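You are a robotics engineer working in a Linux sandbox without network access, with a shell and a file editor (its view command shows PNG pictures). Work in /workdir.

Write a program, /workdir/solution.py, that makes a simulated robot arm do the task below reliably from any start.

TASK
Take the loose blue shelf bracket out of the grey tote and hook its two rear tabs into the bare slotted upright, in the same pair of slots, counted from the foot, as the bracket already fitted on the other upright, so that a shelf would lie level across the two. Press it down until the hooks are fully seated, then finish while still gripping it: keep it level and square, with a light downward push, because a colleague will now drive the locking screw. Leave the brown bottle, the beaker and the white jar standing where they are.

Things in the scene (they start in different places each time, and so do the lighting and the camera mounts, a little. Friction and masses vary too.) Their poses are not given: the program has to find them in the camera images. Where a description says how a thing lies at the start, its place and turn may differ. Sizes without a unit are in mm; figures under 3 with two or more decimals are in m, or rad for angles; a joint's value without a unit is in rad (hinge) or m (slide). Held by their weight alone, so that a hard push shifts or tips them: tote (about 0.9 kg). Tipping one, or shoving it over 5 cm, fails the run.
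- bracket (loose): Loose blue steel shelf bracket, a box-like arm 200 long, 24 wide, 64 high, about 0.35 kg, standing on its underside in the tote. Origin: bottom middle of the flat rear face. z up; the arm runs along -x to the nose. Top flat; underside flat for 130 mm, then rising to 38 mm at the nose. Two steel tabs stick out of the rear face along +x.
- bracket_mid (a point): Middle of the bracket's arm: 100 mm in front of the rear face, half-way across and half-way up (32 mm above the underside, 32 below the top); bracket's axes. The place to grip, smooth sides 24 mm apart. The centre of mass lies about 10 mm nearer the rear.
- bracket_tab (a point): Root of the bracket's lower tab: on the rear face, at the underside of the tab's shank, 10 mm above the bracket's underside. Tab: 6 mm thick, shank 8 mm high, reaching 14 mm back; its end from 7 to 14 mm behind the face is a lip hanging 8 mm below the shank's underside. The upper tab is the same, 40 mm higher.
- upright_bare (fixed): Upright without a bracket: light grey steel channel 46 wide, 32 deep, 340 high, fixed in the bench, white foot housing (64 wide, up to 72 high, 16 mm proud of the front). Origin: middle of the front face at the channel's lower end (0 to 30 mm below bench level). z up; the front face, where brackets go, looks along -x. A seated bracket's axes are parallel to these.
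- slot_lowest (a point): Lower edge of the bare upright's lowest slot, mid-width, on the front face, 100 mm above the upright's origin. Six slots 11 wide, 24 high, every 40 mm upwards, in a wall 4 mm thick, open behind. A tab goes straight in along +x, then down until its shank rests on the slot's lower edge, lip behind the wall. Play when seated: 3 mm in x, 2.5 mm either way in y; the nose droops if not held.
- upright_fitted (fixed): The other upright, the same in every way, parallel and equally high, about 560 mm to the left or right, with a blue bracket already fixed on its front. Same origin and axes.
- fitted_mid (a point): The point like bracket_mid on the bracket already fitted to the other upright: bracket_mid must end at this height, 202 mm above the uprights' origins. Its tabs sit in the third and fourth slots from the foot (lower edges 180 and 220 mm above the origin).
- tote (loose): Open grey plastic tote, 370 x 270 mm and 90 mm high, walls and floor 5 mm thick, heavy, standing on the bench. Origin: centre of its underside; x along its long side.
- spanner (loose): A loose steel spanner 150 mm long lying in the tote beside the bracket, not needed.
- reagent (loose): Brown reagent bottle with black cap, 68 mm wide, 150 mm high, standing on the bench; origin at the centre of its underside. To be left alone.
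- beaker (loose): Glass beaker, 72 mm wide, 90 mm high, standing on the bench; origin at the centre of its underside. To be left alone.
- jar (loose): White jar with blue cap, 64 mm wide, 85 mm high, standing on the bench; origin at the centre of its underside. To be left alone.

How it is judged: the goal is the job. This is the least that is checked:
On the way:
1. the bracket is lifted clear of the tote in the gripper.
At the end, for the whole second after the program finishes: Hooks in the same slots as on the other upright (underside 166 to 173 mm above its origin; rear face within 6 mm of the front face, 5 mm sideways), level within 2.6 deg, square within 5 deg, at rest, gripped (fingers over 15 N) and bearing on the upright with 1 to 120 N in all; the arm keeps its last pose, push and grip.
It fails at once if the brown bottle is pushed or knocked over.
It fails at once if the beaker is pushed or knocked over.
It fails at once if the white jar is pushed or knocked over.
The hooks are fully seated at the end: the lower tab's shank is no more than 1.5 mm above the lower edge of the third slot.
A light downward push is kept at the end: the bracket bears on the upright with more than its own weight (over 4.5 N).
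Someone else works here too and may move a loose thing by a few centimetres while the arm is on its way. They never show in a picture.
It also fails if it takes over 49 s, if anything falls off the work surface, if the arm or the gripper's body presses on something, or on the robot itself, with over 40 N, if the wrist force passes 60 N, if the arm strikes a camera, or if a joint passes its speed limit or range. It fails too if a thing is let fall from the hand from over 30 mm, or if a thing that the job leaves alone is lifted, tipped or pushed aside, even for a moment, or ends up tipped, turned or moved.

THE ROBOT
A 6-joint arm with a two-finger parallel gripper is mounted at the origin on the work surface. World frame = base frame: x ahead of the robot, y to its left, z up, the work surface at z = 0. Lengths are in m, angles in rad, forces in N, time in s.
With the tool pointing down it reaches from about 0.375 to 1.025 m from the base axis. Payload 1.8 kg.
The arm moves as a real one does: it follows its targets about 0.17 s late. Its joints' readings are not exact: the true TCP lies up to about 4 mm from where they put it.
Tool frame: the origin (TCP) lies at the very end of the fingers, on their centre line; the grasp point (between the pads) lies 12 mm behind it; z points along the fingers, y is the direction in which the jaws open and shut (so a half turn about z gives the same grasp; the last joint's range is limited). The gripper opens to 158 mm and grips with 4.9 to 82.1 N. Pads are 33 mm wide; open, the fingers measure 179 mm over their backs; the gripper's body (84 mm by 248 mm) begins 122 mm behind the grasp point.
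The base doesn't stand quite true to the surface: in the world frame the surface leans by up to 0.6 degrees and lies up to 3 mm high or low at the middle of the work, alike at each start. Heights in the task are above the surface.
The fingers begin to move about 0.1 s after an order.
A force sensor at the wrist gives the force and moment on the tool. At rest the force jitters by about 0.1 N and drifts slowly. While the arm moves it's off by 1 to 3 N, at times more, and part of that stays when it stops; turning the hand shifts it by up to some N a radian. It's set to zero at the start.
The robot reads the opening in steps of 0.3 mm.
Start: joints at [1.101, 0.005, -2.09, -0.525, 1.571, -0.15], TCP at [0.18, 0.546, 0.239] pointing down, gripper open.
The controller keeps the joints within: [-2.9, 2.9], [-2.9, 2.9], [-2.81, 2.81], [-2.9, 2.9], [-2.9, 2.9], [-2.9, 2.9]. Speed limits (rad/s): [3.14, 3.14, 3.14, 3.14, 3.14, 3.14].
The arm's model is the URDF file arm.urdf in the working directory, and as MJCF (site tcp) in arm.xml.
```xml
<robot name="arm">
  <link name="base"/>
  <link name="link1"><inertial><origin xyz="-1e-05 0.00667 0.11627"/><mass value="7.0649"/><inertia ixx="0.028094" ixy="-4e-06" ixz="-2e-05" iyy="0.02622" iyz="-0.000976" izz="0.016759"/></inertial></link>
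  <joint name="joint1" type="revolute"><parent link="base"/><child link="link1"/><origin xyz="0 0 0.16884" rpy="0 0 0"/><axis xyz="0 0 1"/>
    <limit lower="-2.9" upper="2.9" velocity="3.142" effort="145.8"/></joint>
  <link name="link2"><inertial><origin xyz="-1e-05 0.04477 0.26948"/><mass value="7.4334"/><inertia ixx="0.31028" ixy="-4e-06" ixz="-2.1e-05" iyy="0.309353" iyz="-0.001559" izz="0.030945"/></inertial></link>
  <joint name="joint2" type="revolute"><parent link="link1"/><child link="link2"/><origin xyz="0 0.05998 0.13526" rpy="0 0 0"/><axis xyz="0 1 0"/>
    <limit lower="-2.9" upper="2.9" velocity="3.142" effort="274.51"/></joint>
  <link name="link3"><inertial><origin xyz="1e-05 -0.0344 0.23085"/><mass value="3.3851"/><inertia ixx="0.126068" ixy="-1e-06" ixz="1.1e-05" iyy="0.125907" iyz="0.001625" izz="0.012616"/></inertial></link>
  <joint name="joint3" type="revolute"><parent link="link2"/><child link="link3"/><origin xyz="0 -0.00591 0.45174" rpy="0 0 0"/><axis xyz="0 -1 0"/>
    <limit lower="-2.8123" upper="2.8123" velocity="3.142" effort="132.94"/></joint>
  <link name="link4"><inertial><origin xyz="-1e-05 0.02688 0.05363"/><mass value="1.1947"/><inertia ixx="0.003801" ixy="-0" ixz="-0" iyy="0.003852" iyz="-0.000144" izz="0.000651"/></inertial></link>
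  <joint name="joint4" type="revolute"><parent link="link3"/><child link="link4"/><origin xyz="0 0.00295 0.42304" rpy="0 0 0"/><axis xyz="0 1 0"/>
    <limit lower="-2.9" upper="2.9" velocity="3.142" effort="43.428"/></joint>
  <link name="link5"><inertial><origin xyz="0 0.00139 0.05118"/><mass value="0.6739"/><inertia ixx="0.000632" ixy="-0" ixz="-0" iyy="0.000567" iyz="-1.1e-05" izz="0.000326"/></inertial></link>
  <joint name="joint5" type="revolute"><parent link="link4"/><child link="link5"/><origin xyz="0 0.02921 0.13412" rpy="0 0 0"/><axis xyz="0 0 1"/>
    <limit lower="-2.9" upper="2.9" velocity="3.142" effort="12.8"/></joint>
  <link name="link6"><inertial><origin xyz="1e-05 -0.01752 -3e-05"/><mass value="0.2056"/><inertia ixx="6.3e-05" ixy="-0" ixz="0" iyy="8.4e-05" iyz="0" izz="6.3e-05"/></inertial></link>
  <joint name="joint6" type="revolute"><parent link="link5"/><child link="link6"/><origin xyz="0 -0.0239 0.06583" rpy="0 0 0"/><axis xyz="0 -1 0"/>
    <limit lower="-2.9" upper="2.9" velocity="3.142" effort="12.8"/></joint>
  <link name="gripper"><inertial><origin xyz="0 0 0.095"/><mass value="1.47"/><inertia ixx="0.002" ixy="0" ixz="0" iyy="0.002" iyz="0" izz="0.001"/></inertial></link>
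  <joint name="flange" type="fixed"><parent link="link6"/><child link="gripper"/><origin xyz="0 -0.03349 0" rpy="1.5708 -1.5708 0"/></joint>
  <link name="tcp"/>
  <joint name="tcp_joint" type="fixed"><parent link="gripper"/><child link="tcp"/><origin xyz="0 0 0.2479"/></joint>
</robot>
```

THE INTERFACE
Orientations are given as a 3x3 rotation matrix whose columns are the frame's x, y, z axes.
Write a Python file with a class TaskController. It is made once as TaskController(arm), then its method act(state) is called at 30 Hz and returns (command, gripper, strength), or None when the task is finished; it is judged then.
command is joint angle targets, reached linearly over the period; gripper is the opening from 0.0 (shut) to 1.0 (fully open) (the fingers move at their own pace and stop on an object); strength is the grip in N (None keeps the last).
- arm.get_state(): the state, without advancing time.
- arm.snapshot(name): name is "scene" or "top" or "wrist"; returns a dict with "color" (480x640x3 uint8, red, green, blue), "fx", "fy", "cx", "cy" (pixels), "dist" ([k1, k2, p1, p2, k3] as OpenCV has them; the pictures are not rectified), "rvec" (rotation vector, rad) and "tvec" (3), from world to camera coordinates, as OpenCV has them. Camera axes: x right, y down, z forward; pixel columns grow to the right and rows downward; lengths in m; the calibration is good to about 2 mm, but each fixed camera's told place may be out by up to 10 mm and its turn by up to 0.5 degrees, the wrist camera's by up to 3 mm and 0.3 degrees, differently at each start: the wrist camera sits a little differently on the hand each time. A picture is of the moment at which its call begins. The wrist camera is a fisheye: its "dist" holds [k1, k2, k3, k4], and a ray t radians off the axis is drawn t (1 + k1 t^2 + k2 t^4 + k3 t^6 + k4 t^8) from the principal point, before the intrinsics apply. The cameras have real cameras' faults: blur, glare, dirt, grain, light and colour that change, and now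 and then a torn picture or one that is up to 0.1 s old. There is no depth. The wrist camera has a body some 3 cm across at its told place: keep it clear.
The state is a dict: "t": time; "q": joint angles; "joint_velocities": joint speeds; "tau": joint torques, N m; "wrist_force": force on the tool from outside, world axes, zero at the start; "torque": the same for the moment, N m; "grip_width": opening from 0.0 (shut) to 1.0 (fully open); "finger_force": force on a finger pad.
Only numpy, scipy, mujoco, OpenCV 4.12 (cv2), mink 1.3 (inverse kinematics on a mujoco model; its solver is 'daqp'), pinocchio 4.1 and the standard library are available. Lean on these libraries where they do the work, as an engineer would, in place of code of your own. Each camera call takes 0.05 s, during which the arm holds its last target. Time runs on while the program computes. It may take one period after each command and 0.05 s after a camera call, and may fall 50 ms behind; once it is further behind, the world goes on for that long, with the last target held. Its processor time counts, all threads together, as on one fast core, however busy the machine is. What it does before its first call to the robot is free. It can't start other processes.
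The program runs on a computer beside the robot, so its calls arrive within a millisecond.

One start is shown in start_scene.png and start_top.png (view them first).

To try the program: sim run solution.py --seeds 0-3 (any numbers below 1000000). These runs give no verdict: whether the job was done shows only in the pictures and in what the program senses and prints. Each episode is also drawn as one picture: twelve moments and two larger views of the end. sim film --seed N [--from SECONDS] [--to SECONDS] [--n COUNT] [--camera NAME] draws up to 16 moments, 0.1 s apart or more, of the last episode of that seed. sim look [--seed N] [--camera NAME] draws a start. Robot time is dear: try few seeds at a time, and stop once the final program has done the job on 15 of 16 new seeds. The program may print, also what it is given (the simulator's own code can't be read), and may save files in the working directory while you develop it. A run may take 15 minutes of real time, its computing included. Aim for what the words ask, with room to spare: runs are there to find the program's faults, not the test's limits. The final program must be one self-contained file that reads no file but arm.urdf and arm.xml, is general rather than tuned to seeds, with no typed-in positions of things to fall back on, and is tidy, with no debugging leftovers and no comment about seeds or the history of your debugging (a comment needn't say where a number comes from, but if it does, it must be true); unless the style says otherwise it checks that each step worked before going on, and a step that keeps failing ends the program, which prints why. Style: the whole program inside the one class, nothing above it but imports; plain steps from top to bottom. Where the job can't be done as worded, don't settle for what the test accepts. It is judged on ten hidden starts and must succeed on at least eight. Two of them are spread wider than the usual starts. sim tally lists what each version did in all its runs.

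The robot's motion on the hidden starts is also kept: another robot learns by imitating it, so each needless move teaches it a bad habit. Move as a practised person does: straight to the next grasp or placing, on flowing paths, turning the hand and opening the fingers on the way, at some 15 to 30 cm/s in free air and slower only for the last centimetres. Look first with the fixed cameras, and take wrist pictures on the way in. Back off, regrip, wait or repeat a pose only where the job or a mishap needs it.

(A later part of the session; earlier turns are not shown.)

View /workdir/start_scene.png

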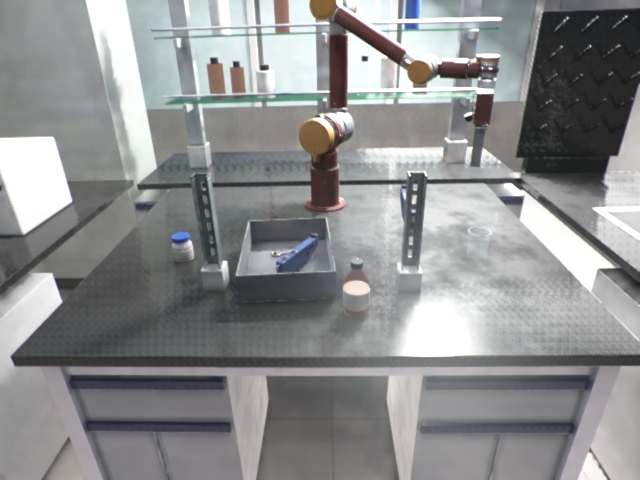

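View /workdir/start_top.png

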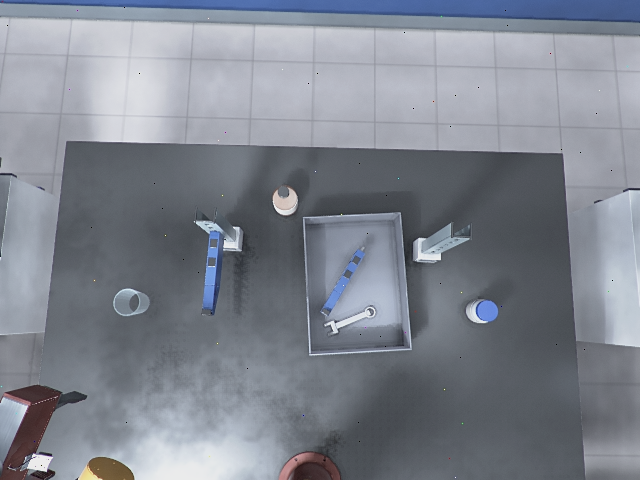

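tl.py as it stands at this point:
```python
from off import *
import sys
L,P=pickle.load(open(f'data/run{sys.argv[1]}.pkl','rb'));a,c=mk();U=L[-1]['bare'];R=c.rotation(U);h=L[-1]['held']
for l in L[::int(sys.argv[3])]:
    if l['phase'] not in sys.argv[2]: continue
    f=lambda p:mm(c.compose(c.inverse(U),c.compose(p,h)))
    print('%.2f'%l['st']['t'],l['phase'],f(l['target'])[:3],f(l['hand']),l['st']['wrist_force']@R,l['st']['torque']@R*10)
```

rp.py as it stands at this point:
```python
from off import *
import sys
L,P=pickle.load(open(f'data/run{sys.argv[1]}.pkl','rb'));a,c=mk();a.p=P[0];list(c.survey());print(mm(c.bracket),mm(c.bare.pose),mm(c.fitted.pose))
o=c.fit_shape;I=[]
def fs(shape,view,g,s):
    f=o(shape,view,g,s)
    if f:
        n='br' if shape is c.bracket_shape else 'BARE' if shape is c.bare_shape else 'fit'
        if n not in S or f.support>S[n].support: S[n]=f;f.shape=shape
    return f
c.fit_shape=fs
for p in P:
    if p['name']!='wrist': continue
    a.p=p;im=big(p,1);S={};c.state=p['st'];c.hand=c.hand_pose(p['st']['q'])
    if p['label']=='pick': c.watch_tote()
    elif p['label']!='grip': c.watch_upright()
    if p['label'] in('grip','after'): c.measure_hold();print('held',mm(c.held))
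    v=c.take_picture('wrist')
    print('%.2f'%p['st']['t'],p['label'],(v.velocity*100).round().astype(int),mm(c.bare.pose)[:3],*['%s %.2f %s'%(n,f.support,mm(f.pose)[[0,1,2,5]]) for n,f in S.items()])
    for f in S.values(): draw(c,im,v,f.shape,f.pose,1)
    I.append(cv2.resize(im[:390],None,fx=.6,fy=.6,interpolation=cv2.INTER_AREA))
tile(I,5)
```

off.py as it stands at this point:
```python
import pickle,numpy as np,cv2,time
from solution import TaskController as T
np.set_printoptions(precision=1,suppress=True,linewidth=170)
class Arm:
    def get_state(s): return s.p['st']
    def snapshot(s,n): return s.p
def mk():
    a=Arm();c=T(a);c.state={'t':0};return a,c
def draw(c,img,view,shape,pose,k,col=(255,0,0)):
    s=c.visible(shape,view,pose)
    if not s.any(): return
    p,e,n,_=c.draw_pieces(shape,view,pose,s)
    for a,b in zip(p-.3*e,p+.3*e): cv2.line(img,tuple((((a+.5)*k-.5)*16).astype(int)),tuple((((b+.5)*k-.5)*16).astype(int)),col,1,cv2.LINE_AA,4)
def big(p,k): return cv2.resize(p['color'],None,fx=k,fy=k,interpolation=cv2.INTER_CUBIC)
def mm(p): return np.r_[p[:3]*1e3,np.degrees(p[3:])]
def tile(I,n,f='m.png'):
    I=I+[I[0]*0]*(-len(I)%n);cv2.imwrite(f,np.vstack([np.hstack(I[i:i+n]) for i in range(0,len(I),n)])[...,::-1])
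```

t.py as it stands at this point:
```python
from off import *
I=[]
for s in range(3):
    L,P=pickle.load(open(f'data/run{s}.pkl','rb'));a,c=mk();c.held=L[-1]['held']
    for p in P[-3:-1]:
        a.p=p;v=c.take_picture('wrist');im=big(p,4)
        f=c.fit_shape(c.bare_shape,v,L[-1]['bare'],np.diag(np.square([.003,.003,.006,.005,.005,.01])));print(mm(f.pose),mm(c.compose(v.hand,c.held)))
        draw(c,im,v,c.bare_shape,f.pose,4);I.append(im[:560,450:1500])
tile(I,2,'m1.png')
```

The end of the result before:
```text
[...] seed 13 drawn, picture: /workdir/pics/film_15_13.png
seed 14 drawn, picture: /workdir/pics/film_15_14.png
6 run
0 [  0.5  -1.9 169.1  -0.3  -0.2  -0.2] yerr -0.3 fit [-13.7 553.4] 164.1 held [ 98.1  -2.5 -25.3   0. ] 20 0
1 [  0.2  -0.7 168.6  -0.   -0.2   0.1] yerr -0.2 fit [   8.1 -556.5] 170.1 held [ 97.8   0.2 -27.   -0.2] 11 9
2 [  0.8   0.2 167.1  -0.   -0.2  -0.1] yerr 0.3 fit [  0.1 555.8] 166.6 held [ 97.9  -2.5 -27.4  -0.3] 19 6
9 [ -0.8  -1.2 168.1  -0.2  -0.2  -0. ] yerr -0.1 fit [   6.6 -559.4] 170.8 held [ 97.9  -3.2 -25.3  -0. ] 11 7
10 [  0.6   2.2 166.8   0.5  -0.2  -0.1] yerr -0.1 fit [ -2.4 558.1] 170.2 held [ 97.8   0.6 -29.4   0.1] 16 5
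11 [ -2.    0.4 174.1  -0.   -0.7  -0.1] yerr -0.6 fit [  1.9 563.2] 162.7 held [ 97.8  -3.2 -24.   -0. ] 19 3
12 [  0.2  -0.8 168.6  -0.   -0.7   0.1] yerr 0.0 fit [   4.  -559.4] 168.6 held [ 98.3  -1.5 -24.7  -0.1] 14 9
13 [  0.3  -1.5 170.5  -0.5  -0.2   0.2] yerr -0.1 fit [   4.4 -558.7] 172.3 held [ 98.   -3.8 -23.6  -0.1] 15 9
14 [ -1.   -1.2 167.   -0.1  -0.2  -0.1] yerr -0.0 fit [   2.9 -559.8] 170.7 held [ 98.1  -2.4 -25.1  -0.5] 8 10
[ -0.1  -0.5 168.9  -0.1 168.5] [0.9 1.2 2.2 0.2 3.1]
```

```bash
cd /workdir; python3 tl.py 12 insert,seat,after 4; python3 tl.py 14 seat 10;python3 tl.py 13 seat,after 5;python3 tl.py 11 insert,seat 12; python3 rp.py 11; python3 - <<'E'
import pickle,numpy as np
for s in range(9,15):
    L,P=pickle.load(open(f'data/run{s}.pkl','rb'))
    print(s,{k:(round(min(l['st']['t'] for l in L if l['phase']==k),1),round(float(max(np.linalg.norm(l['st']['wrist_force']) for l in L if l['phase']==k)),1)) for k in('pick','grip','carry','insert','seat','after')})
E
```

View /workdir/m.png

```text
9.04 insert [-21.7  -0.  179. ] [-24.7  -0.1 179.1   0.    0.1  -0. ] [ 0.1  0.6 -4. ] [-1.2  0.3  0.1]
9.18 insert [-19.3  -0.  179. ] [-22.7   0.2 178.9   0.    0.    0. ] [ 0.1  0.4 -4.4] [-0.9  0.4  0.1]
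9.31 insert [-16.9  -0.  179. ] [-20.3   0.2 179.    0.    0.    0. ] [ 0.4  0.8 -4.4] [-0.9  0.2  0.1]
9.44 insert [-14.5  -0.  179. ] [-17.9   0.1 179.    0.    0.    0. ] [-0.   0.6 -4.4] [-1.   0.3  0.1]
9.57 insert [-12.1  -0.  179. ] [-15.5   0.1 179.    0.    0.    0. ] [ 0.4  0.5 -4.3] [-0.9  0.2 -0. ]
9.71 insert [ -9.7  -0.  179. ] [-13.1   0.1 178.9   0.    0.    0. ] [ 0.1  0.5 -4.6] [-0.9  0.2  0. ]
9.84 insert [ -7.3  -0.  179. ] [-10.7   0.  179.    0.   -0.   -0. ] [-0.   0.8 -4.3] [-0.9  0.2  0.1]
9.97 insert [ -4.9  -0.  179. ] [ -8.3   0.1 179.    0.    0.    0. ] [-0.1  0.7 -4.4] [-1.1  0.2  0.1]
10.11 insert [ -2.5  -0.  179. ] [ -5.9   0.1 178.9   0.    0.    0. ] [-0.1  0.5 -4.5] [-1.1  0.3  0.2]
10.24 insert [ -0.1  -0.  179. ] [ -3.5   0.  179.    0.   -0.   -0. ] [ 0.4  0.6 -4.6] [-1.2  0.4  0.1]
10.38 insert [  2.3  -0.  179. ] [ -1.1   0.1 179.    0.    0.   -0. ] [-0.2  0.7 -4.4] [-1.1  0.3  0.1]
10.51 insert [  4.7  -0.  179. ] [  0.7  -0.3 178.6  -0.1   0.1   0. ] [-2.6  0.5 -3.5] [-0.9  7.3  0.5]
10.64 seat [  0.2  -0.3 176.6] [  0.6  -0.6 176.9  -0.1   0.3  -0. ] [-5.5  0.3 -3.9] [-1.3 13.6  0.4]
10.78 seat [  0.1  -0.4 174.2] [  0.6  -0.7 177.   -0.1   0.3   0. ] [-7.8  1.6 -4.3] [ 1.5 20.6  1.3]
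10.91 seat [  0.   -0.4 171.8] [  0.6  -1.3 176.   -0.2   0.2  -0. ] [-8.1  0.9 -2.7] [ 0.2 22.3  1.1]
11.04 seat [  0.   -0.4 169.4] [  0.6  -1.5 173.9  -0.3   0.2  -0. ] [-8.1  0.6 -2.2] [-0.6 22.4  0.6]
11.18 seat [  0.   -0.4 167. ] [  0.6  -1.6 171.5  -0.3   0.2  -0. ] [-8.2  0.5 -2.7] [-0.8 22.5  0.5]
11.31 seat [ -0.   -0.4 169.5] [  0.6  -1.7 169.2  -0.3   0.2   0. ] [-12.9   2.5   2.9] [ 3.9 31.2  1.4]
11.44 seat [ -0.4  -0.3 169.7] [  0.5  -1.8 168.9  -0.4   0.2   0.1] [-18.8   4.3   9.3] [10.9 43.7  3.2]
11.57 seat [ -0.8  -0.2 169.9] [  0.5  -1.8 168.9  -0.4   0.2   0.1] [-18.4   4.4   9.3] [10.4 43.3  2.9]
11.71 seat [ -1.2  -0.1 170.1] [  0.6  -1.7 169.1  -0.4   0.2   0.1] [-15.2   3.4   5.2] [ 7.1 37.2  2. ]
11.84 seat [ -1.5  -0.1 169.9] [  0.6  -1.7 169.2  -0.4   0.1   0. ] [-12.3   2.    1.5] [ 4.  31.1  1.3]
11.97 seat [ -1.8  -0.  169.7] [  0.6  -1.7 169.3  -0.4   0.1   0. ] [-10.6   1.8  -0.1] [ 2.5 28.4  0.9]
12.11 seat [ -2.   -0.  169.4] [  0.6  -1.6 169.4  -0.4   0.1   0. ] [-9.1  1.  -0.5] [ 0.4 24.5  0.5]
12.24 seat [ -2.2  -0.  169.2] [  0.6  -1.6 169.4  -0.4   0.1  -0. ] [-7.9  0.5 -0.7] [-1.  21.8 -0. ]
12.38 seat [ -2.3  -0.  168.9] [  0.6  -1.6 169.3  -0.4   0.1   0. ] [-7.4  0.2 -0.8] [-2.3 19.4 -0.4]
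12.51 seat [ -2.4  -0.1 168.6] [  0.6  -1.6 169.3  -0.4   0.1  -0. ] [-6.7 -0.2 -0.6] [-3.4 17.5 -0.6]
12.64 seat [ -2.6  -0.1 168.3] [  0.6  -1.6 169.3  -0.4   0.1  -0. ] [-6.2 -0.6 -0.8] [-4.1 15.6 -0.9]
12.78 seat [ -2.7  -0.1 168. ] [  0.6  -1.6 169.3  -0.4   0.1  -0. ] [-5.6 -0.8 -0.3] [-5.1 13.9 -1.1]
12.91 seat [ -2.8  -0.2 167.8] [  0.6  -1.5 169.3  -0.4   0.   -0. ] [-4.9 -1.  -0.5] [-6.  12.1 -1.4]
13.04 seat [ -2.8  -0.2 167.5] [  0.6  -1.5 169.3  -0.4   0.   -0. ] [-5.1 -0.8 -0. ] [-5.6 12.8 -1.3]
13.18 seat [ -2.9  -0.2 167.2] [  0.6  -1.5 169.2  -0.4   0.   -0. ] [-5.5 -0.6  0.2] [-5.3 13.4 -1.4]
13.31 seat [ -3.   -0.3 167. ] [  0.6  -1.6 169.3  -0.4  -0.    0. ] [-5.7 -0.8  0.3] [-5.3 13.6 -1.4]
13.44 seat [ -3.1  -0.3 166.8] [  0.6  -1.6 169.2  -0.4  -0.    0. ] [-6.1 -0.7  0.9] [-5.  14.1 -1.4]
13.57 seat [ -3.3  -0.4 166.6] [  0.6  -1.5 169.2  -0.4  -0.    0. ] [-6.1 -0.9  0.9] [-4.9 14.5 -1.3]
13.71 seat [ -3.4  -0.4 166.4] [  0.6  -1.6 169.2  -0.4  -0.1   0. ] [-6.4 -1.   1.2] [-4.9 14.5 -1.3]
13.84 seat [ -3.5  -0.4 166.2] [  0.6  -1.5 169.2  -0.4  -0.1   0. ] [-6.3 -0.4  1.4] [-4.8 14.7 -1.3]
13.97 seat [ -3.6  -0.5 166. ] [  0.6  -1.6 169.2  -0.5  -0.1   0.1] [-6.5 -0.7  1.3] [-4.8 14.8 -1.4]
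14.11 seat [ -3.7  -0.5 165.8] [  0.6  -1.5 169.2  -0.5  -0.1   0.1] [-6.3 -0.7  1.7] [-4.8 14.9 -1.5]
14.24 seat [ -3.9  -0.5 165.7] [  0.6  -1.5 169.2  -0.5  -0.1   0.1] [-6.5 -0.7  1.9] [-4.8 14.8 -1.3]
14.38 seat [ -4.   -0.6 165.5] [  0.6  -1.5 169.2  -0.5  -0.1   0.1] [-6.7 -0.9  2.1] [-5.2 14.5 -1.6]
14.51 seat [ -4.1  -0.6 165.4] [  0.6  -1.5 169.2  -0.5  -0.2   0.1] [-6.6 -0.6  2.1] [-5.  14.7 -1.6]
14.64 seat [ -4.2  -0.7 165.3] [  0.6  -1.5 169.2  -0.5  -0.2   0.1] [-6.4 -0.7  2.3] [-5.2 14.4 -1.7]
14.78 seat [ -4.4  -0.7 165.1] [  0.6  -1.5 169.1  -0.5  -0.2   0.1] [-6.8 -0.9  2.4] [-5.3 14.2 -1.7]
14.91 seat [ -4.5  -0.7 165. ] [  0.6  -1.5 169.1  -0.5  -0.2   0.1] [-6.5 -0.8  2.5] [-5.4 14.1 -1.7]
15.04 seat [ -4.6  -0.8 164.9] [  0.6  -1.5 169.1  -0.5  -0.2   0.1] [-6.5 -1.   2.7] [-5.7 13.8 -2. ]
15.18 seat [ -4.7  -0.8 164.8] [  0.5  -1.5 169.1  -0.5  -0.2   0.1] [-6.6 -1.   2.7] [-5.8 13.7 -1.9]
15.31 seat [ -4.9  -0.9 164.7] [  0.6  -1.5 169.1  -0.5  -0.2   0.1] [-6.  -0.7  2.7] [-4.8 12.9 -1.5]
15.44 seat [ -5.   -0.9 164.6] [  0.6  -1.5 169.1  -0.5  -0.3   0.1] [-5.8 -0.4  2.7] [-4.3 12.2 -1.4]
15.57 seat [ -5.1  -0.9 164.5] [  0.6  -1.5 169.1  -0.5  -0.3   0.1] [-5.7 -0.3  2.8] [-4.1 11.8 -1.3]
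15.71 seat [ -5.2  -1.  164.4] [  0.5  -1.5 169.1  -0.5  -0.3   0.1] [-5.9 -0.4  3.1] [-3.9 11.5 -1.3]
15.84 seat [ -5.3  -1.  164.3] [  0.5  -1.5 169.1  -0.5  -0.3   0.2] [-5.9 -0.4  3.1] [-3.7 11.2 -1.3]
15.97 seat [ -5.4  -1.  164.2] [  0.5  -1.5 169.   -0.5  -0.3   0.2] [-5.8 -0.3  3. ] [-3.5 10.8 -1.1]
16.11 seat [ -5.5  -1.  164.1] [  0.5  -1.5 169.   -0.5  -0.3   0.2] [-5.5  0.   3.2] [-3.4 10.4 -1.1]
16.24 seat [ -5.6  -1.  164. ] [  0.5  -1.5 169.1  -0.5  -0.4   0.2] [-5.5 -0.1  3.2] [-3.3 10.2 -1. ]
16.38 seat [ -5.7  -1.1 164. ] [  0.5  -1.5 169.1  -0.5  -0.4   0.2] [-5.3 -0.1  3.4] [-3.1  9.8 -1.1]
16.51 seat [ -5.8  -1.1 163.9] [  0.5  -1.5 169.   -0.5  -0.4   0.2] [-5.3  0.   3.5] [-3.2  9.5 -1. ]
16.64 seat [ -5.9  -1.1 163.8] [  0.5  -1.6 169.   -0.5  -0.4   0.2] [-5.2  0.1  3.4] [-3.1  9.2 -0.9]
16.77 seat [ -6.   -1.1 163.7] [  0.5  -1.6 169.   -0.5  -0.4   0.2] [-5.3 -0.   3.5] [-3.   8.8 -0.9]
16.91 seat [ -6.   -1.1 163.7] [  0.5  -1.6 169.   -0.5  -0.4   0.2] [-5.3  0.1  3.4] [-3.   8.6 -1. ]
17.04 seat [ -6.1  -1.2 163.6] [  0.5  -1.6 169.   -0.5  -0.4   0.2] [-5.   0.   3.6] [-2.7  8.2 -0.9]
17.18 seat [ -6.2  -1.2 163.5] [  0.5  -1.5 169.   -0.5  -0.5   0.2] [-3.  -0.6  3.2] [-4.3  3.3 -1.3]
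17.31 seat [ -6.2  -1.2 163.5] [  0.4  -1.1 168.8  -0.2  -0.6   0.2] [ 0.7 -0.6  4.6] [ -5.2 -10.5  -1.5]
17.44 seat [ -6.1  -1.3 163.6] [  0.2  -0.8 168.6  -0.1  -0.7   0.1] [ 1.9 -0.1  6.8] [ -3.1 -15.9  -0.6]
17.57 seat [ -6.   -1.3 163.7] [  0.2  -0.8 168.6  -0.   -0.7   0.1] [1.8 0.6 6.9] [ -2.1 -15.7  -0.2]
17.71 seat [ -5.9  -1.3 163.8] [  0.2  -0.8 168.5  -0.   -0.7   0.1] [1.9 0.3 7. ] [ -2.  -15.7  -0.2]
17.84 seat [ -5.8  -1.3 163.9] [  0.2  -0.8 168.5  -0.   -0.7   0.1] [1.6 0.4 7.1] [ -1.9 -15.8  -0.1]
17.98 seat [ -5.7  -1.3 164.1] [  0.2  -0.8 168.5  -0.   -0.7   0.1] [1.9 0.2 7. ] [ -1.8 -15.8  -0.1]
18.11 seat [ -5.6  -1.3 164.2] [  0.2  -0.8 168.5  -0.   -0.7   0.1] [1.6 0.2 7. ] [ -1.9 -15.8  -0.2]
18.24 seat [ -5.5  -1.3 164.3] [  0.2  -0.8 168.6  -0.   -0.7   0.1] [1.8 0.5 6.8] [ -1.9 -15.8  -0.1]
18.38 seat [ -5.4  -1.3 164.4] [  0.1  -0.8 168.5  -0.   -0.7   0.1] [1.7 0.2 6.8] [ -1.9 -15.7  -0.1]
18.51 seat [ -5.3  -1.3 164.5] [  0.2  -0.8 168.5  -0.   -0.7   0.1] [1.8 0.4 6.8] [ -1.9 -15.7  -0.2]
18.64 seat [ -5.2  -1.3 164.7] [  0.2  -0.8 168.6  -0.   -0.7   0.1] [1.7 0.2 7.1] [ -1.9 -15.6  -0.1]
18.77 seat [ -5.1  -1.3 164.8] [  0.2  -0.8 168.5  -0.   -0.7   0.1] [1.7 0.4 7.2] [ -2.  -15.8  -0.1]
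18.91 seat [ -5.   -1.3 164.9] [  0.2  -0.8 168.5  -0.   -0.7   0.1] [1.8 0.3 6.9] [ -1.9 -15.7  -0.2]
19.04 seat [ -4.9  -1.4 165. ] [  0.2  -0.8 168.6  -0.   -0.7   0.1] [1.9 0.7 6.7] [ -1.9 -15.8  -0.3]
19.18 seat [ -4.8  -1.4 165.2] [  0.2  -0.8 168.5  -0.   -0.7   0.1] [1.7 0.4 7.1] [ -2.  -15.7  -0.2]
19.31 seat [ -4.7  -1.4 165.3] [  0.2  -0.8 168.5  -0.   -0.7   0.1] [1.6 0.4 7. ] [ -1.9 -15.7  -0.2]
19.44 after [ -4.7  -1.4 165.3] [  0.2  -0.8 168.5  -0.   -0.7   0.1] [1.6 0.2 6.9] [ -2.  -15.8  -0.2]
19.57 after [ -4.7  -1.4 165.3] [  0.2  -0.8 168.5  -0.   -0.7   0.1] [1.7 0.2 7.1] [ -2.  -15.8  -0.2]
19.71 after [ -4.7  -1.4 165.3] [  0.2  -0.8 168.6  -0.   -0.7   0.1] [1.7 0.3 7.2] [ -1.9 -15.8  -0.2]
19.84 after [ -4.7  -1.4 165.3] [  0.2  -0.8 168.5  -0.   -0.7   0.1] [1.8 0.4 7. ] [ -1.9 -15.7  -0.2]
19.98 after [ -4.7  -1.4 165.3] [  0.2  -0.8 168.5  -0.   -0.7   0.1] [1.7 0.2 6.7] [ -1.9 -15.7  -0. ]
20.11 after [ -4.7  -1.4 165.3] [  0.2  -0.8 168.6  -0.   -0.7   0.1] [1.7 0.5 7.1] [ -2.  -15.7  -0.2]
20.24 after [ -4.7  -1.4 165.3] [  0.2  -0.8 168.5  -0.   -0.7   0.1] [1.8 0.4 7. ] [ -1.9 -15.8  -0.2]
20.38 after [ -4.7  -1.4 165.3] [  0.2  -0.8 168.5  -0.   -0.7   0.1] [1.8 0.1 6.9] [ -2.  -15.7  -0.1]
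11.47 seat [  0.2  -0.6 173. ] [  0.7  -1.  177.1  -0.1   0.3  -0.1] [-4.7 -0.5 -4.1] [-2.7 11.4 -1.1]
11.80 seat [  0.2  -0.6 167. ] [  0.8   0.1 170.9  -0.    0.2   0. ] [-5.   0.  -3.4] [-1.  12.  -0.6]
12.13 seat [ -0.2  -0.5 168. ] [  0.8   0.4 167.6  -0.1   0.1   0.2] [-13.    4.    5.7] [10.7 27.8  2.6]
12.47 seat [ -0.9  -0.3 168.2] [  0.8   0.4 167.7  -0.1   0.1   0.3] [-12.5   3.8   5.6] [10.2 27.5  2.5]
12.80 seat [ -1.6  -0.1 168.4] [  0.8   0.5 167.6  -0.1   0.1   0.2] [-11.1   3.    5.9] [ 7.3 23.3  1.7]
13.13 seat [ -2.1   0.1 168.6] [  0.8   0.6 167.6  -0.1   0.    0.2] [-7.8  1.1  3.7] [ 2.1 15.9  0.2]
13.47 seat [ -2.4   0.1 168.3] [  0.8   0.6 167.7  -0.   -0.    0.1] [-5.3  0.   2. ] [-1.3  9.4 -0.6]
13.80 seat [ -2.5   0.  167.8] [  0.7   2.3 167.8   0.2  -0.2   0.2] [ 0.3 -0.5 -1.7] [-2.1 -3.6 -0.6]
14.13 seat [ -2.3   0.  167. ] [ -1.1   1.3 167.8   0.1  -0.2   0.1] [ 0.4  0.6 -1.3] [ 0.9 -4.1  0.6]
14.47 seat [ -2.1   0.1 166.3] [ -1.7   0.4 167.7   0.   -0.1   0.1] [-0.   1.3 -0.1] [ 1.9 -5.1  1. ]
14.80 seat [ -2.    0.1 165.7] [ -1.8   0.  167.7  -0.1  -0.1   0.1] [ 0.2  1.2 -0.2] [ 2.1 -4.9  1.1]
15.13 seat [ -1.9   0.2 165.2] [ -1.5  -0.8 167.5  -0.1  -0.1  -0. ] [-1.   1.3  2.3] [ 2.4 -3.8  1.1]
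15.47 seat [ -1.8   0.3 165.2] [ -1.1  -1.2 167.   -0.1  -0.2  -0. ] [-1.9  1.2  5.8] [ 2.8 -4.9  1.3]
15.80 seat [ -1.8   0.3 165.3] [ -1.   -1.2 167.   -0.1  -0.2  -0. ] [-2.   1.3  5.6] [ 2.9 -4.8  1.3]
16.13 seat [ -1.8   0.4 165.5] [ -1.1  -1.2 167.   -0.1  -0.2  -0. ] [-2.   1.4  5.5] [ 2.8 -4.7  1.3]
16.47 seat [ -1.8   0.5 165.7] [ -1.1  -1.2 167.   -0.1  -0.2  -0. ] [-2.   1.5  5.9] [ 3.2 -4.6  1.6]
16.80 seat [ -1.8   0.6 165.8] [ -1.   -1.2 167.   -0.1  -0.2  -0. ] [-2.   1.5  5.6] [ 3.  -4.7  1.4]
17.13 seat [ -1.9   0.6 166. ] [ -1.   -1.1 167.   -0.1  -0.2  -0. ] [-2.3  1.4  5.5] [ 3.1 -4.7  1.3]
17.47 seat [ -1.9   0.7 166.2] [ -1.   -1.2 167.   -0.1  -0.2  -0. ] [-2.2  1.5  5.6] [ 3.  -4.8  1.5]
17.80 seat [ -1.9   0.8 166.3] [ -1.   -1.2 167.   -0.1  -0.2  -0. ] [-2.1  1.3  5.8] [ 3.1 -4.7  1.4]
18.13 seat [ -1.9   0.9 166.5] [ -1.   -1.2 167.   -0.1  -0.2  -0.1] [-2.   1.4  5.6] [ 3.1 -5.1  1.4]
18.47 seat [ -1.9   0.9 166.7] [ -1.   -1.2 167.   -0.1  -0.2  -0.1] [-1.8  1.2  5.5] [ 3.1 -5.1  1.4]
18.80 seat [ -1.8   1.  166.8] [ -1.   -1.2 167.   -0.1  -0.2  -0.1] [-1.8  1.2  5.5] [ 3.  -4.9  1.4]
19.13 seat [ -1.8   1.1 167. ] [ -1.   -1.2 167.   -0.1  -0.2  -0.1] [-2.   1.4  5.5] [ 3.  -5.   1.5]
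19.47 seat [ -1.8   1.1 167.1] [ -1.   -1.2 167.   -0.1  -0.2  -0.1] [-2.2  1.4  5.7] [ 3.1 -5.   1.4]
19.80 seat [ -1.8   1.2 167.3] [ -1.   -1.2 167.   -0.1  -0.2  -0.1] [-2.2  1.5  5.7] [ 3.4 -4.6  1.6]
10.30 seat [  0.   -0.3 176.6] [  0.4  -0.5 176.4  -0.    0.4  -0. ] [-5.4  0.9 -3.1] [-1.  15.8 -0. ]
10.47 seat [ -0.1  -0.4 173.6] [  0.4  -0.7 176.5  -0.2   0.3   0. ] [-7.8  2.1 -1.8] [ 1.8 23.5  0.8]
10.63 seat [ -0.1  -0.4 170.6] [  0.5  -1.3 175.2  -0.3   0.2   0. ] [-6.7  0.9 -1.6] [ 0.4 23.1  0.3]
10.80 seat [ -0.1  -0.4 167.6] [  0.4  -1.5 172.3  -0.3   0.2   0. ] [-7.1  1.2 -2. ] [-0.4 23.2  0. ]
10.97 seat [ -0.4  -0.3 171.1] [  0.3  -1.8 170.3  -0.5   0.2   0.2] [-18.3   5.8  11.6] [11.9 45.3  2.8]
11.13 seat [ -0.9  -0.2 171.4] [  0.3  -1.8 170.4  -0.5   0.2   0.2] [-18.    5.5  10.7] [12.1 45.   2.9]
11.30 seat [ -1.4  -0.1 171.5] [  0.4  -1.7 170.7  -0.4   0.2   0.1] [-12.4   3.5   4.2] [ 6.  34.1  1.4]
11.47 seat [ -1.7  -0.  171.2] [  0.4  -1.6 170.9  -0.4   0.1   0.1] [-8.3  1.8  0.2] [ 1.1 25.6  0.3]
11.63 seat [ -1.9  -0.  170.8] [  0.5  -1.6 170.9  -0.4   0.1   0.1] [-7.7  1.4 -0.7] [ 0.4 24.5  0. ]
11.80 seat [ -2.2  -0.  170.3] [  0.4  -1.6 170.9  -0.4   0.1   0.1] [-7.9  1.2 -0.6] [ 0.2 24.5  0.1]
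11.97 seat [ -2.4  -0.  170. ] [  0.4  -1.6 170.9  -0.4   0.1   0.1] [-6.5  0.6 -0.1] [-1.7 20.8 -0.6]
12.13 seat [ -2.5  -0.  169.6] [  0.4  -1.6 170.9  -0.4   0.1   0.1] [-5.4  0.3 -0.1] [-3.1 18.1 -1.1]
12.30 seat [ -2.7  -0.1 169.2] [  0.4  -1.5 170.8  -0.4   0.1   0.1] [-5.  -0.4  0.3] [-4.4 15.7 -1.6]
12.47 seat [ -2.8  -0.1 168.9] [  0.4  -1.5 170.8  -0.4   0.1   0. ] [-4.3 -0.5  0.6] [-5.5 13.8 -1.8]
12.63 seat [ -3.   -0.2 168.5] [  0.4  -1.5 170.8  -0.4   0.1   0.1] [-5.  -0.5  0.9] [-5.1 14.5 -1.9]
12.80 seat [ -3.1  -0.2 168.2] [  0.4  -1.5 170.8  -0.5   0.    0.1] [-5.3 -0.3  1.7] [-4.6 15.7 -1.7]
12.97 seat [ -3.3  -0.3 168. ] [  0.4  -1.5 170.7  -0.5   0.    0.1] [-5.7 -0.3  2.2] [-4.4 16.  -1.7]
13.13 seat [ -3.4  -0.3 167.8] [  0.4  -1.5 170.7  -0.5  -0.    0.1] [-5.9 -0.4  2.8] [-4.3 16.4 -1.8]
13.30 seat [ -3.6  -0.4 167.6] [  0.4  -1.5 170.7  -0.5  -0.    0.1] [-6.2 -0.1  3. ] [-4.3 16.7 -1.7]
13.47 seat [ -3.8  -0.4 167.4] [  0.4  -1.5 170.7  -0.5  -0.    0.1] [-6.4 -0.2  3.3] [-4.2 16.8 -1.9]
13.63 seat [ -4.   -0.5 167.3] [  0.4  -1.5 170.7  -0.5  -0.1   0.2] [-6.4 -0.5  3.5] [-4.3 16.7 -1.9]
13.80 seat [ -4.2  -0.5 167.2] [  0.3  -1.5 170.6  -0.5  -0.1   0.2] [-6.1  0.2  3.9] [-3.1 15.7 -1.3]
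13.97 seat [ -4.4  -0.5 167.1] [  0.3  -1.5 170.6  -0.5  -0.1   0.2] [-5.9  0.5  4.3] [-2.7 15.1 -1.3]
14.13 seat [ -4.6  -0.6 167. ] [  0.3  -1.5 170.6  -0.5  -0.1   0.2] [-5.9  0.5  4.2] [-2.2 14.6 -1.1]
14.30 seat [ -4.7  -0.6 166.9] [  0.3  -1.5 170.5  -0.5  -0.1   0.2] [-5.8  0.6  4.5] [-2.  14.  -1.1]
14.47 seat [ -4.9  -0.6 166.8] [  0.3  -1.5 170.5  -0.5  -0.2   0.2] [-5.6  0.6  4.8] [-2.  13.4 -1.1]
14.63 seat [ -5.1  -0.6 166.8] [  0.3  -1.6 170.5  -0.5  -0.2   0.2] [-5.3  0.7  4.8] [-1.8 12.6 -0.9]
14.80 seat [ -5.2  -0.6 166.7] [  0.3  -1.5 170.5  -0.5  -0.2   0.2] [-5.2  0.7  4.8] [-1.6 12.  -1. ]
14.97 after [ -5.3  -0.6 166.7] [  0.3  -1.6 170.5  -0.5  -0.2   0.2] [-5.   0.6  5.2] [-1.7 11.2 -1.1]
15.13 after [ -5.3  -0.6 166.7] [  0.3  -1.5 170.4  -0.5  -0.2   0.2] [-5.   1.   5.2] [-1.6 11.  -0.9]
15.30 after [ -5.3  -0.6 166.7] [  0.3  -1.5 170.5  -0.5  -0.2   0.2] [-4.8  1.1  5.2] [-1.6 10.9 -1. ]
15.47 after [ -5.3  -0.6 166.7] [  0.3  -1.5 170.5  -0.5  -0.2   0.2] [-4.8  0.7  5.3] [-1.6 10.8 -0.9]
15.63 after [ -5.3  -0.6 166.7] [  0.3  -1.5 170.4  -0.5  -0.2   0.2] [-4.7  0.8  5. ] [-1.6 10.8 -0.9]
15.80 after [ -5.3  -0.6 166.7] [  0.3  -1.5 170.5  -0.5  -0.2   0.2] [-4.9  0.8  5.1] [-1.4 10.9 -1. ]
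15.97 after [ -5.3  -0.6 166.7] [  0.3  -1.6 170.5  -0.5  -0.2   0.2] [-4.9  1.   5.1] [-1.5 10.8 -0.9]
8.93 insert [-17.8   0.  179. ] [-21.2  -0.1 179.   -0.   -0.   -0. ] [-0.9  0.3 -3.4] [-0.2  0.3 -0. ]
9.33 insert [-10.6   0.  179. ] [-15.1   0.2 178.1  -0.    0.1   0. ] [-4.2  0.9 -3.4] [-0.5  8.   0. ]
9.73 insert [-29.8   0.  176.2] [-18.2  -0.6 181.7   0.2  -0.4  -0.2] [-0.9  1.2 -3. ] [0.2 0.  0.1]
10.13 insert [-29.  -0. 174.] [-31.7  -0.7 173.7  -0.1   0.1  -0. ] [-0.7  1.  -4.1] [-0.2  0.5  0.1]
10.53 insert [-21.8  -0.  174. ] [-28.    1.3 173.1  -0.1   0.1   0.2] [-0.8  1.4 -3.9] [0.2 0.3 0.1]
10.93 insert [-14.6  -0.  174. ] [-18.2   0.  173.9  -0.   -0.    0. ] [-0.5  0.4 -4. ] [-0.7 -0.  -0. ]
11.33 insert [-23.2  -0.  174.1] [-15.3   0.6 171.6   0.1   0.4   0. ] [-6.2  1.  -4.5] [-0.  14.5  0.1]
11.73 insert [-31.7  -0.  183.4] [-26.9  -0.3 180.2   0.1  -0.2  -0.1] [-0.8  0.6 -4.2] [-0.3  0.8  0. ]
12.13 insert [-26.6  -0.  184. ] [-32.4  -0.6 182.3  -0.    0.1   0. ] [-1.4  0.7 -4.4] [-0.6  1.3  0.1]
12.53 insert [-19.4  -0.  184. ] [-25.5   0.8 182.7  -0.1   0.2   0.2] [-1.4  0.3 -3.4] [-0.1  0.1  0.1]
12.93 insert [-12.2  -0.  184. ] [-16.   -0.1 183.6  -0.    0.1  -0. ] [-1.1  0.6 -3.7] [-0.4  0.1  0.1]
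13.33 insert [ -5.  -0. 184.] [ -8.4  -0.1 183.9  -0.    0.   -0. ] [-0.8  0.8 -3.9] [-0.2  0.1  0.1]
13.73 insert [  2.2  -0.  184. ] [ -1.2  -0.1 184.   -0.   -0.   -0. ] [-0.8  0.6 -3.7] [-0.4  0.2  0.2]
14.13 seat [ -1.9   0.4 178. ] [ -1.3   0.7 181.2   0.1   0.3   0. ] [-10.6  -0.3  -2.4] [-3.1 23.8 -1.9]
14.53 seat [ -1.9   0.4 170.8] [ -1.2   1.4 175.1   0.2   0.2   0. ] [-10.6   0.1  -1.7] [-0.7 23.7 -0.9]
14.93 seat [ -3.1   0.1 175.6] [ -1.2   1.6 174.5   0.3   0.1  -0.1] [-18.2  -1.7   6.9] [-7.8 41.  -3.7]
15.33 seat [ -3.9   0.1 174.9] [ -1.2   1.5 174.8   0.3   0.1  -0. ] [-10.9   0.6  -1. ] [-0.4 25.2 -0.9]
15.73 seat [ -4.4   0.1 174. ] [ -1.1   1.4 174.9   0.3   0.1  -0. ] [-9.6  1.3  0.4] [ 1.5 21.1 -0.1]
16.13 seat [ -4.9   0.2 173.2] [ -1.2   1.4 174.8   0.3   0.   -0. ] [-7.9  1.9  1.1] [ 3.4 16.6  0.8]
16.53 seat [ -5.3   0.3 172.6] [ -1.2   1.4 174.8   0.4  -0.   -0.1] [-8.3  1.9  1.9] [ 3.4 17.   0.9]
16.93 seat [ -5.7   0.4 172.1] [ -1.2   1.4 174.7   0.4  -0.1  -0.1] [-8.9  1.8  2.9] [ 3.1 18.   0.8]
17.33 seat [ -6.2   0.5 171.7] [ -1.2   1.4 174.7   0.4  -0.1  -0.1] [-8.7  1.9  3.3] [ 3.6 17.3  1.1]
17.73 seat [ -6.6   0.6 171.5] [ -1.2   1.4 174.7   0.4  -0.1  -0.1] [-8.5  1.7  3.4] [ 3.7 16.   0.9]
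18.13 seat [ -7.    0.7 171.1] [ -1.2   1.4 174.7   0.4  -0.2  -0.1] [-7.1  1.6  2.8] [ 3.2 12.8  0.9]
18.53 seat [ -7.3   0.7 170.7] [ -1.2   1.4 174.7   0.4  -0.2  -0.1] [-6.9  1.6  2.9] [ 2.7 11.9  0.8]
18.93 seat [ -7.6   0.8 170.3] [ -1.2   1.4 174.7   0.4  -0.3  -0.2] [-6.5  1.4  2.9] [ 2.5 10.7  0.7]
19.33 seat [ -7.8   0.9 170. ] [ -1.2   1.4 174.6   0.4  -0.3  -0.2] [-6.3  1.5  3. ] [2.1 9.9 0.6]
19.73 seat [ -8.1   0.9 169.6] [ -1.2   1.4 174.6   0.4  -0.4  -0.2] [-6.2  1.1  3.3] [1.5 9.5 0.4]
20.13 seat [ -8.3   1.  169.3] [ -1.2   1.4 174.6   0.4  -0.4  -0.2] [-5.8  1.   3.5] [1.  9.  0.1]
20.53 seat [ -8.5   1.  169. ] [ -1.2   1.4 174.6   0.4  -0.5  -0.2] [-5.8  1.   3.6] [0.9 8.4 0.2]
20.93 seat [ -8.6   1.1 168.7] [ -1.5   0.6 174.3   0.1  -0.7  -0.2] [0.2 1.3 5.1] [  1.9 -11.8   1. ]
21.33 seat [ -8.3   1.  169. ] [ -2.    0.4 174.1  -0.   -0.7  -0.1] [1.  0.5 7. ] [ -1.1 -16.   -0.1]
21.73 seat [ -7.9   1.  169.2] [ -2.    0.4 174.1  -0.   -0.7  -0.1] [0.6 0.1 6.9] [ -1.  -16.   -0.1]
22.13 seat [ -7.6   1.  169.5] [ -2.    0.4 174.1  -0.   -0.7  -0.1] [0.7 0.5 7.1] [ -1.1 -16.   -0.2]
22.53 seat [ -7.3   1.  169.8] [ -2.    0.4 174.1  -0.   -0.7  -0.1] [0.8 0.4 6.9] [ -1.  -16.   -0.2]
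[552. -10.   5.   0.   0.   0.] [484.4 206.9 -15.8  -0.1   0.1  -7.2] [ 413.4 -347.2  -13.9   -0.2    0.1   -7.2]
0.62 pick [ 4 -9  3] [484.4 206.9 -15.8]
0.97 pick [ 11 -21   8] [484.4 206.9 -15.8]
1.32 pick [ 13 -24   8] [491.1 207.7 -14.4] BARE 0.52 [496.1 202.4 -23.8  -7.5]
1.67 pick [ 13 -25   4] [490.3 206.3 -14.7] BARE 0.55 [489.5 206.1 -11.8  -8.3] br 0.38 [557.1  -2.8   6.6  -0.1]
2.02 pick [ 13 -25   1] [490.  204.8 -16.2] BARE 0.44 [488.9 204.6 -10.1  -8.1] br 0.50 [559.4  -9.6   0.1   1.7]
2.37 pick [ 13 -25   0] [489.7 205.  -15.8] BARE 0.41 [485.6 201.5 -17.4  -7.5] br 0.53 [558.3 -10.    0.6   1.5]
2.72 pick [ 15 -26   1] [489.4 204.9 -16. ] BARE 0.51 [496.2 201.7 -26.2  -9.4] fit 0.67 [ 415.8 -349.4   -6.7   -7.2] br 0.64 [559.4 -11.5  -2.3   1.4]
3.07 pick [ 12 -19  -6] [491.6 202.9 -17.2] BARE 0.64 [491.9 202.6 -19.8  -7.5] fit 0.62 [ 418.7 -338.4   -7.7   -7.3] br 0.64 [559.5  -8.9   2.5   1.8]
3.42 pick [  3  -6 -23] [491.8 202.8 -18.2] BARE 0.66 [491.6 203.7 -19.8  -6.7] fit 0.49 [ 416.9 -353.6  -12.    -7.4] br 0.85 [559.3  -8.5  -3.9   1.9]
3.77 pick [ -1   0 -28] [491.5 202.9 -18.7] BARE 0.63 [490.1 205.1 -21.1  -7.1] br 0.70 [559.2  -7.8  -0.3   2.4]
4.12 pick [ -1  -1 -16] [491.2 203.2 -19.1] BARE 0.66 [490.4 208.5 -25.2  -7.4] br 0.79 [559.   -7.6  -2.3   2.3]
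4.47 pick [ 0 -1 -8] [491.5 203.7 -19.5] BARE 0.63 [491.2 207.4 -23.6  -7.4] br 0.86 [559.1  -7.3  -1.6   2.4]
held [ 97.8  -3.2 -24.   -0.    0.    0.2]
5.38 grip [0 1 0] [491.5 203.7 -19.5] br 0.64 [559.1 -11.3   3.1   2.5]
6.00 carry [ 0  0 22] [491.3 204.  -19.8] BARE 0.69 [490.6 208.8 -24.9  -7.3]
6.35 carry [-1  5 21] [491.2 203.9 -19.8] BARE 0.60 [490.3 205.4 -20.7  -7. ]
6.70 carry [-6 15  9] [491. 204. -20.] BARE 0.65 [490.6 204.1 -19.7  -7. ]
7.05 carry [-14  25  -2] [490.8 204.3 -20.2] BARE 0.58 [488.6 202.4 -13.   -7.3]
7.40 carry [-13  22  -2] [490.7 204.4 -20.2] BARE 0.39 [486.8 205.  -14.5  -7. ]
7.75 carry [-6 10 -4] [490.  205.  -21.5] BARE 0.55 [488.1 205.5 -19.5  -7.5]
8.10 carry [ 6  2 -1] [489.9 205.  -21.4] BARE 0.54 [487.7 205.  -18.1  -7.5]
8.58 carry [ 3 -1  0] [489.7 205.  -21.4] BARE 0.61 [487.8 205.1 -18.5  -7.8]
held [ 97.7  -2.2 -29.6   0.2  -0.    0. ]
23.70 after [0 0 0] [489.4 205.  -21.2] BARE 0.64 [487.5 205.4 -13.1  -7.8] br 0.65 [488.3 207.6 147.2  -7.5]
9 {'pick': (0.0, 4.7), 'grip': (5.6, 4.0), 'carry': (5.9, 7.2), 'insert': (9.2, 5.7), 'seat': (10.9, 15.8), 'after': (15.4, 6.9)}
10 {'pick': (0.0, 4.0), 'grip': (4.9, 2.4), 'carry': (5.2, 5.8), 'insert': (8.3, 3.9), 'seat': (9.9, 20.1), 'after': (14.9, 8.3)}
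11 {'pick': (0.0, 4.6), 'grip': (5.0, 6.3), 'carry': (5.4, 6.6), 'insert': (8.6, 8.1), 'seat': (13.8, 25.1), 'after': (22.6, 7.3)}
12 {'pick': (0.0, 4.0), 'grip': (5.1, 1.6), 'carry': (5.5, 7.2), 'insert': (8.9, 4.8), 'seat': (10.5, 22.0), 'after': (19.3, 7.5)}
13 {'pick': (0.0, 3.9), 'grip': (5.0, 3.6), 'carry': (5.3, 6.4), 'insert': (8.5, 4.1), 'seat': (10.2, 22.4), 'after': (14.9, 7.4)}
14 {'pick': (0.0, 4.0), 'grip': (4.9, 3.7), 'carry': (5.2, 7.3), 'insert': (9.5, 5.2), 'seat': (11.2, 15.7), 'after': (20.0, 6.6)}
```

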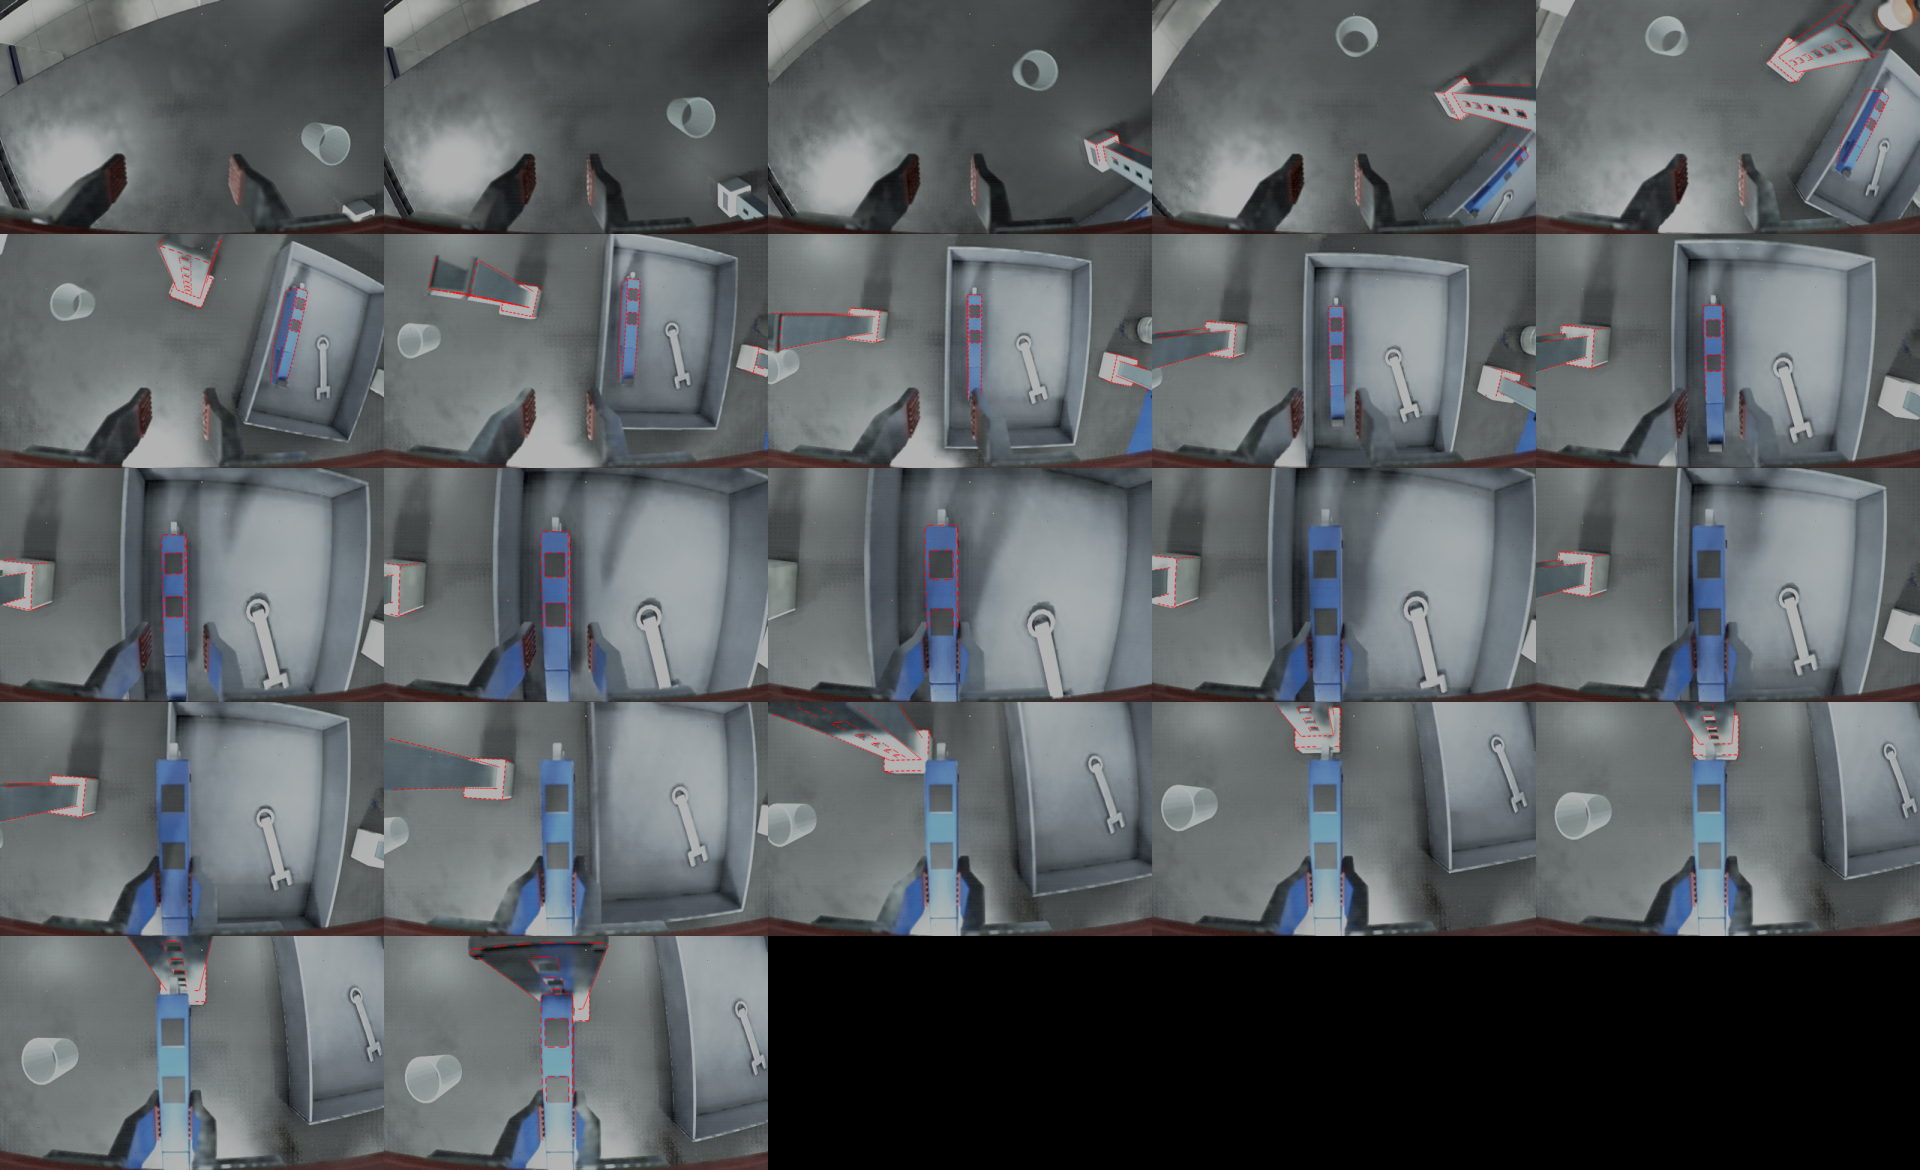

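```bash
cd /workdir; cat > t.py <<'E'
from off import *
import glob
for f in sorted(glob.glob('data/run*.pkl'),key=lambda f:int(f[8:-4])):
    L,P=pickle.load(open(f,'rb'));a,c=mk();h=L[-1]['held']
    l,b=c.bracket_parts(0);pads=c.make_shape((l[3:],b));R=[]
    for p in P:
        if p['name']=='wrist' and p['label'] in('grip','carry','after'):
            a.p=p;v=c.take_picture('wrist');r=[]
            for sh in(c.bracket_shape,pads):
                o=c.bracket_shape;c.bracket_shape=sh
                ft=c.fit_shape(sh,v,c.compose(v.hand,h),np.diag(np.square([.002,.002,.005,.003,.003,.008])));c.bracket_shape=o
                r+=[*mm(c.compose(c.inverse(v.hand),ft.pose))[:3],ft.support]
            R.append(r)
    R=np.array(R).T;print(f,'\n y',R[5],'\n x',R[4],'\n z',R[2],'\n zp',R[6],R[7].min().round(2))
    print([(round(l['st']['grip_width']*158,1),round(l['st']['finger_force'])) for l in L if l['phase']=='grip'])
E
python3 t.py
```

```text
Traceback (most recent call last):
  File "/workdir/t.py", line 12, in <module>
    r+=[*mm(c.compose(c.inverse(v.hand),ft.pose))[:3],ft.support]
                                        ^^^^^^^
AttributeError: 'NoneType' object has no attribute 'pose'
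```

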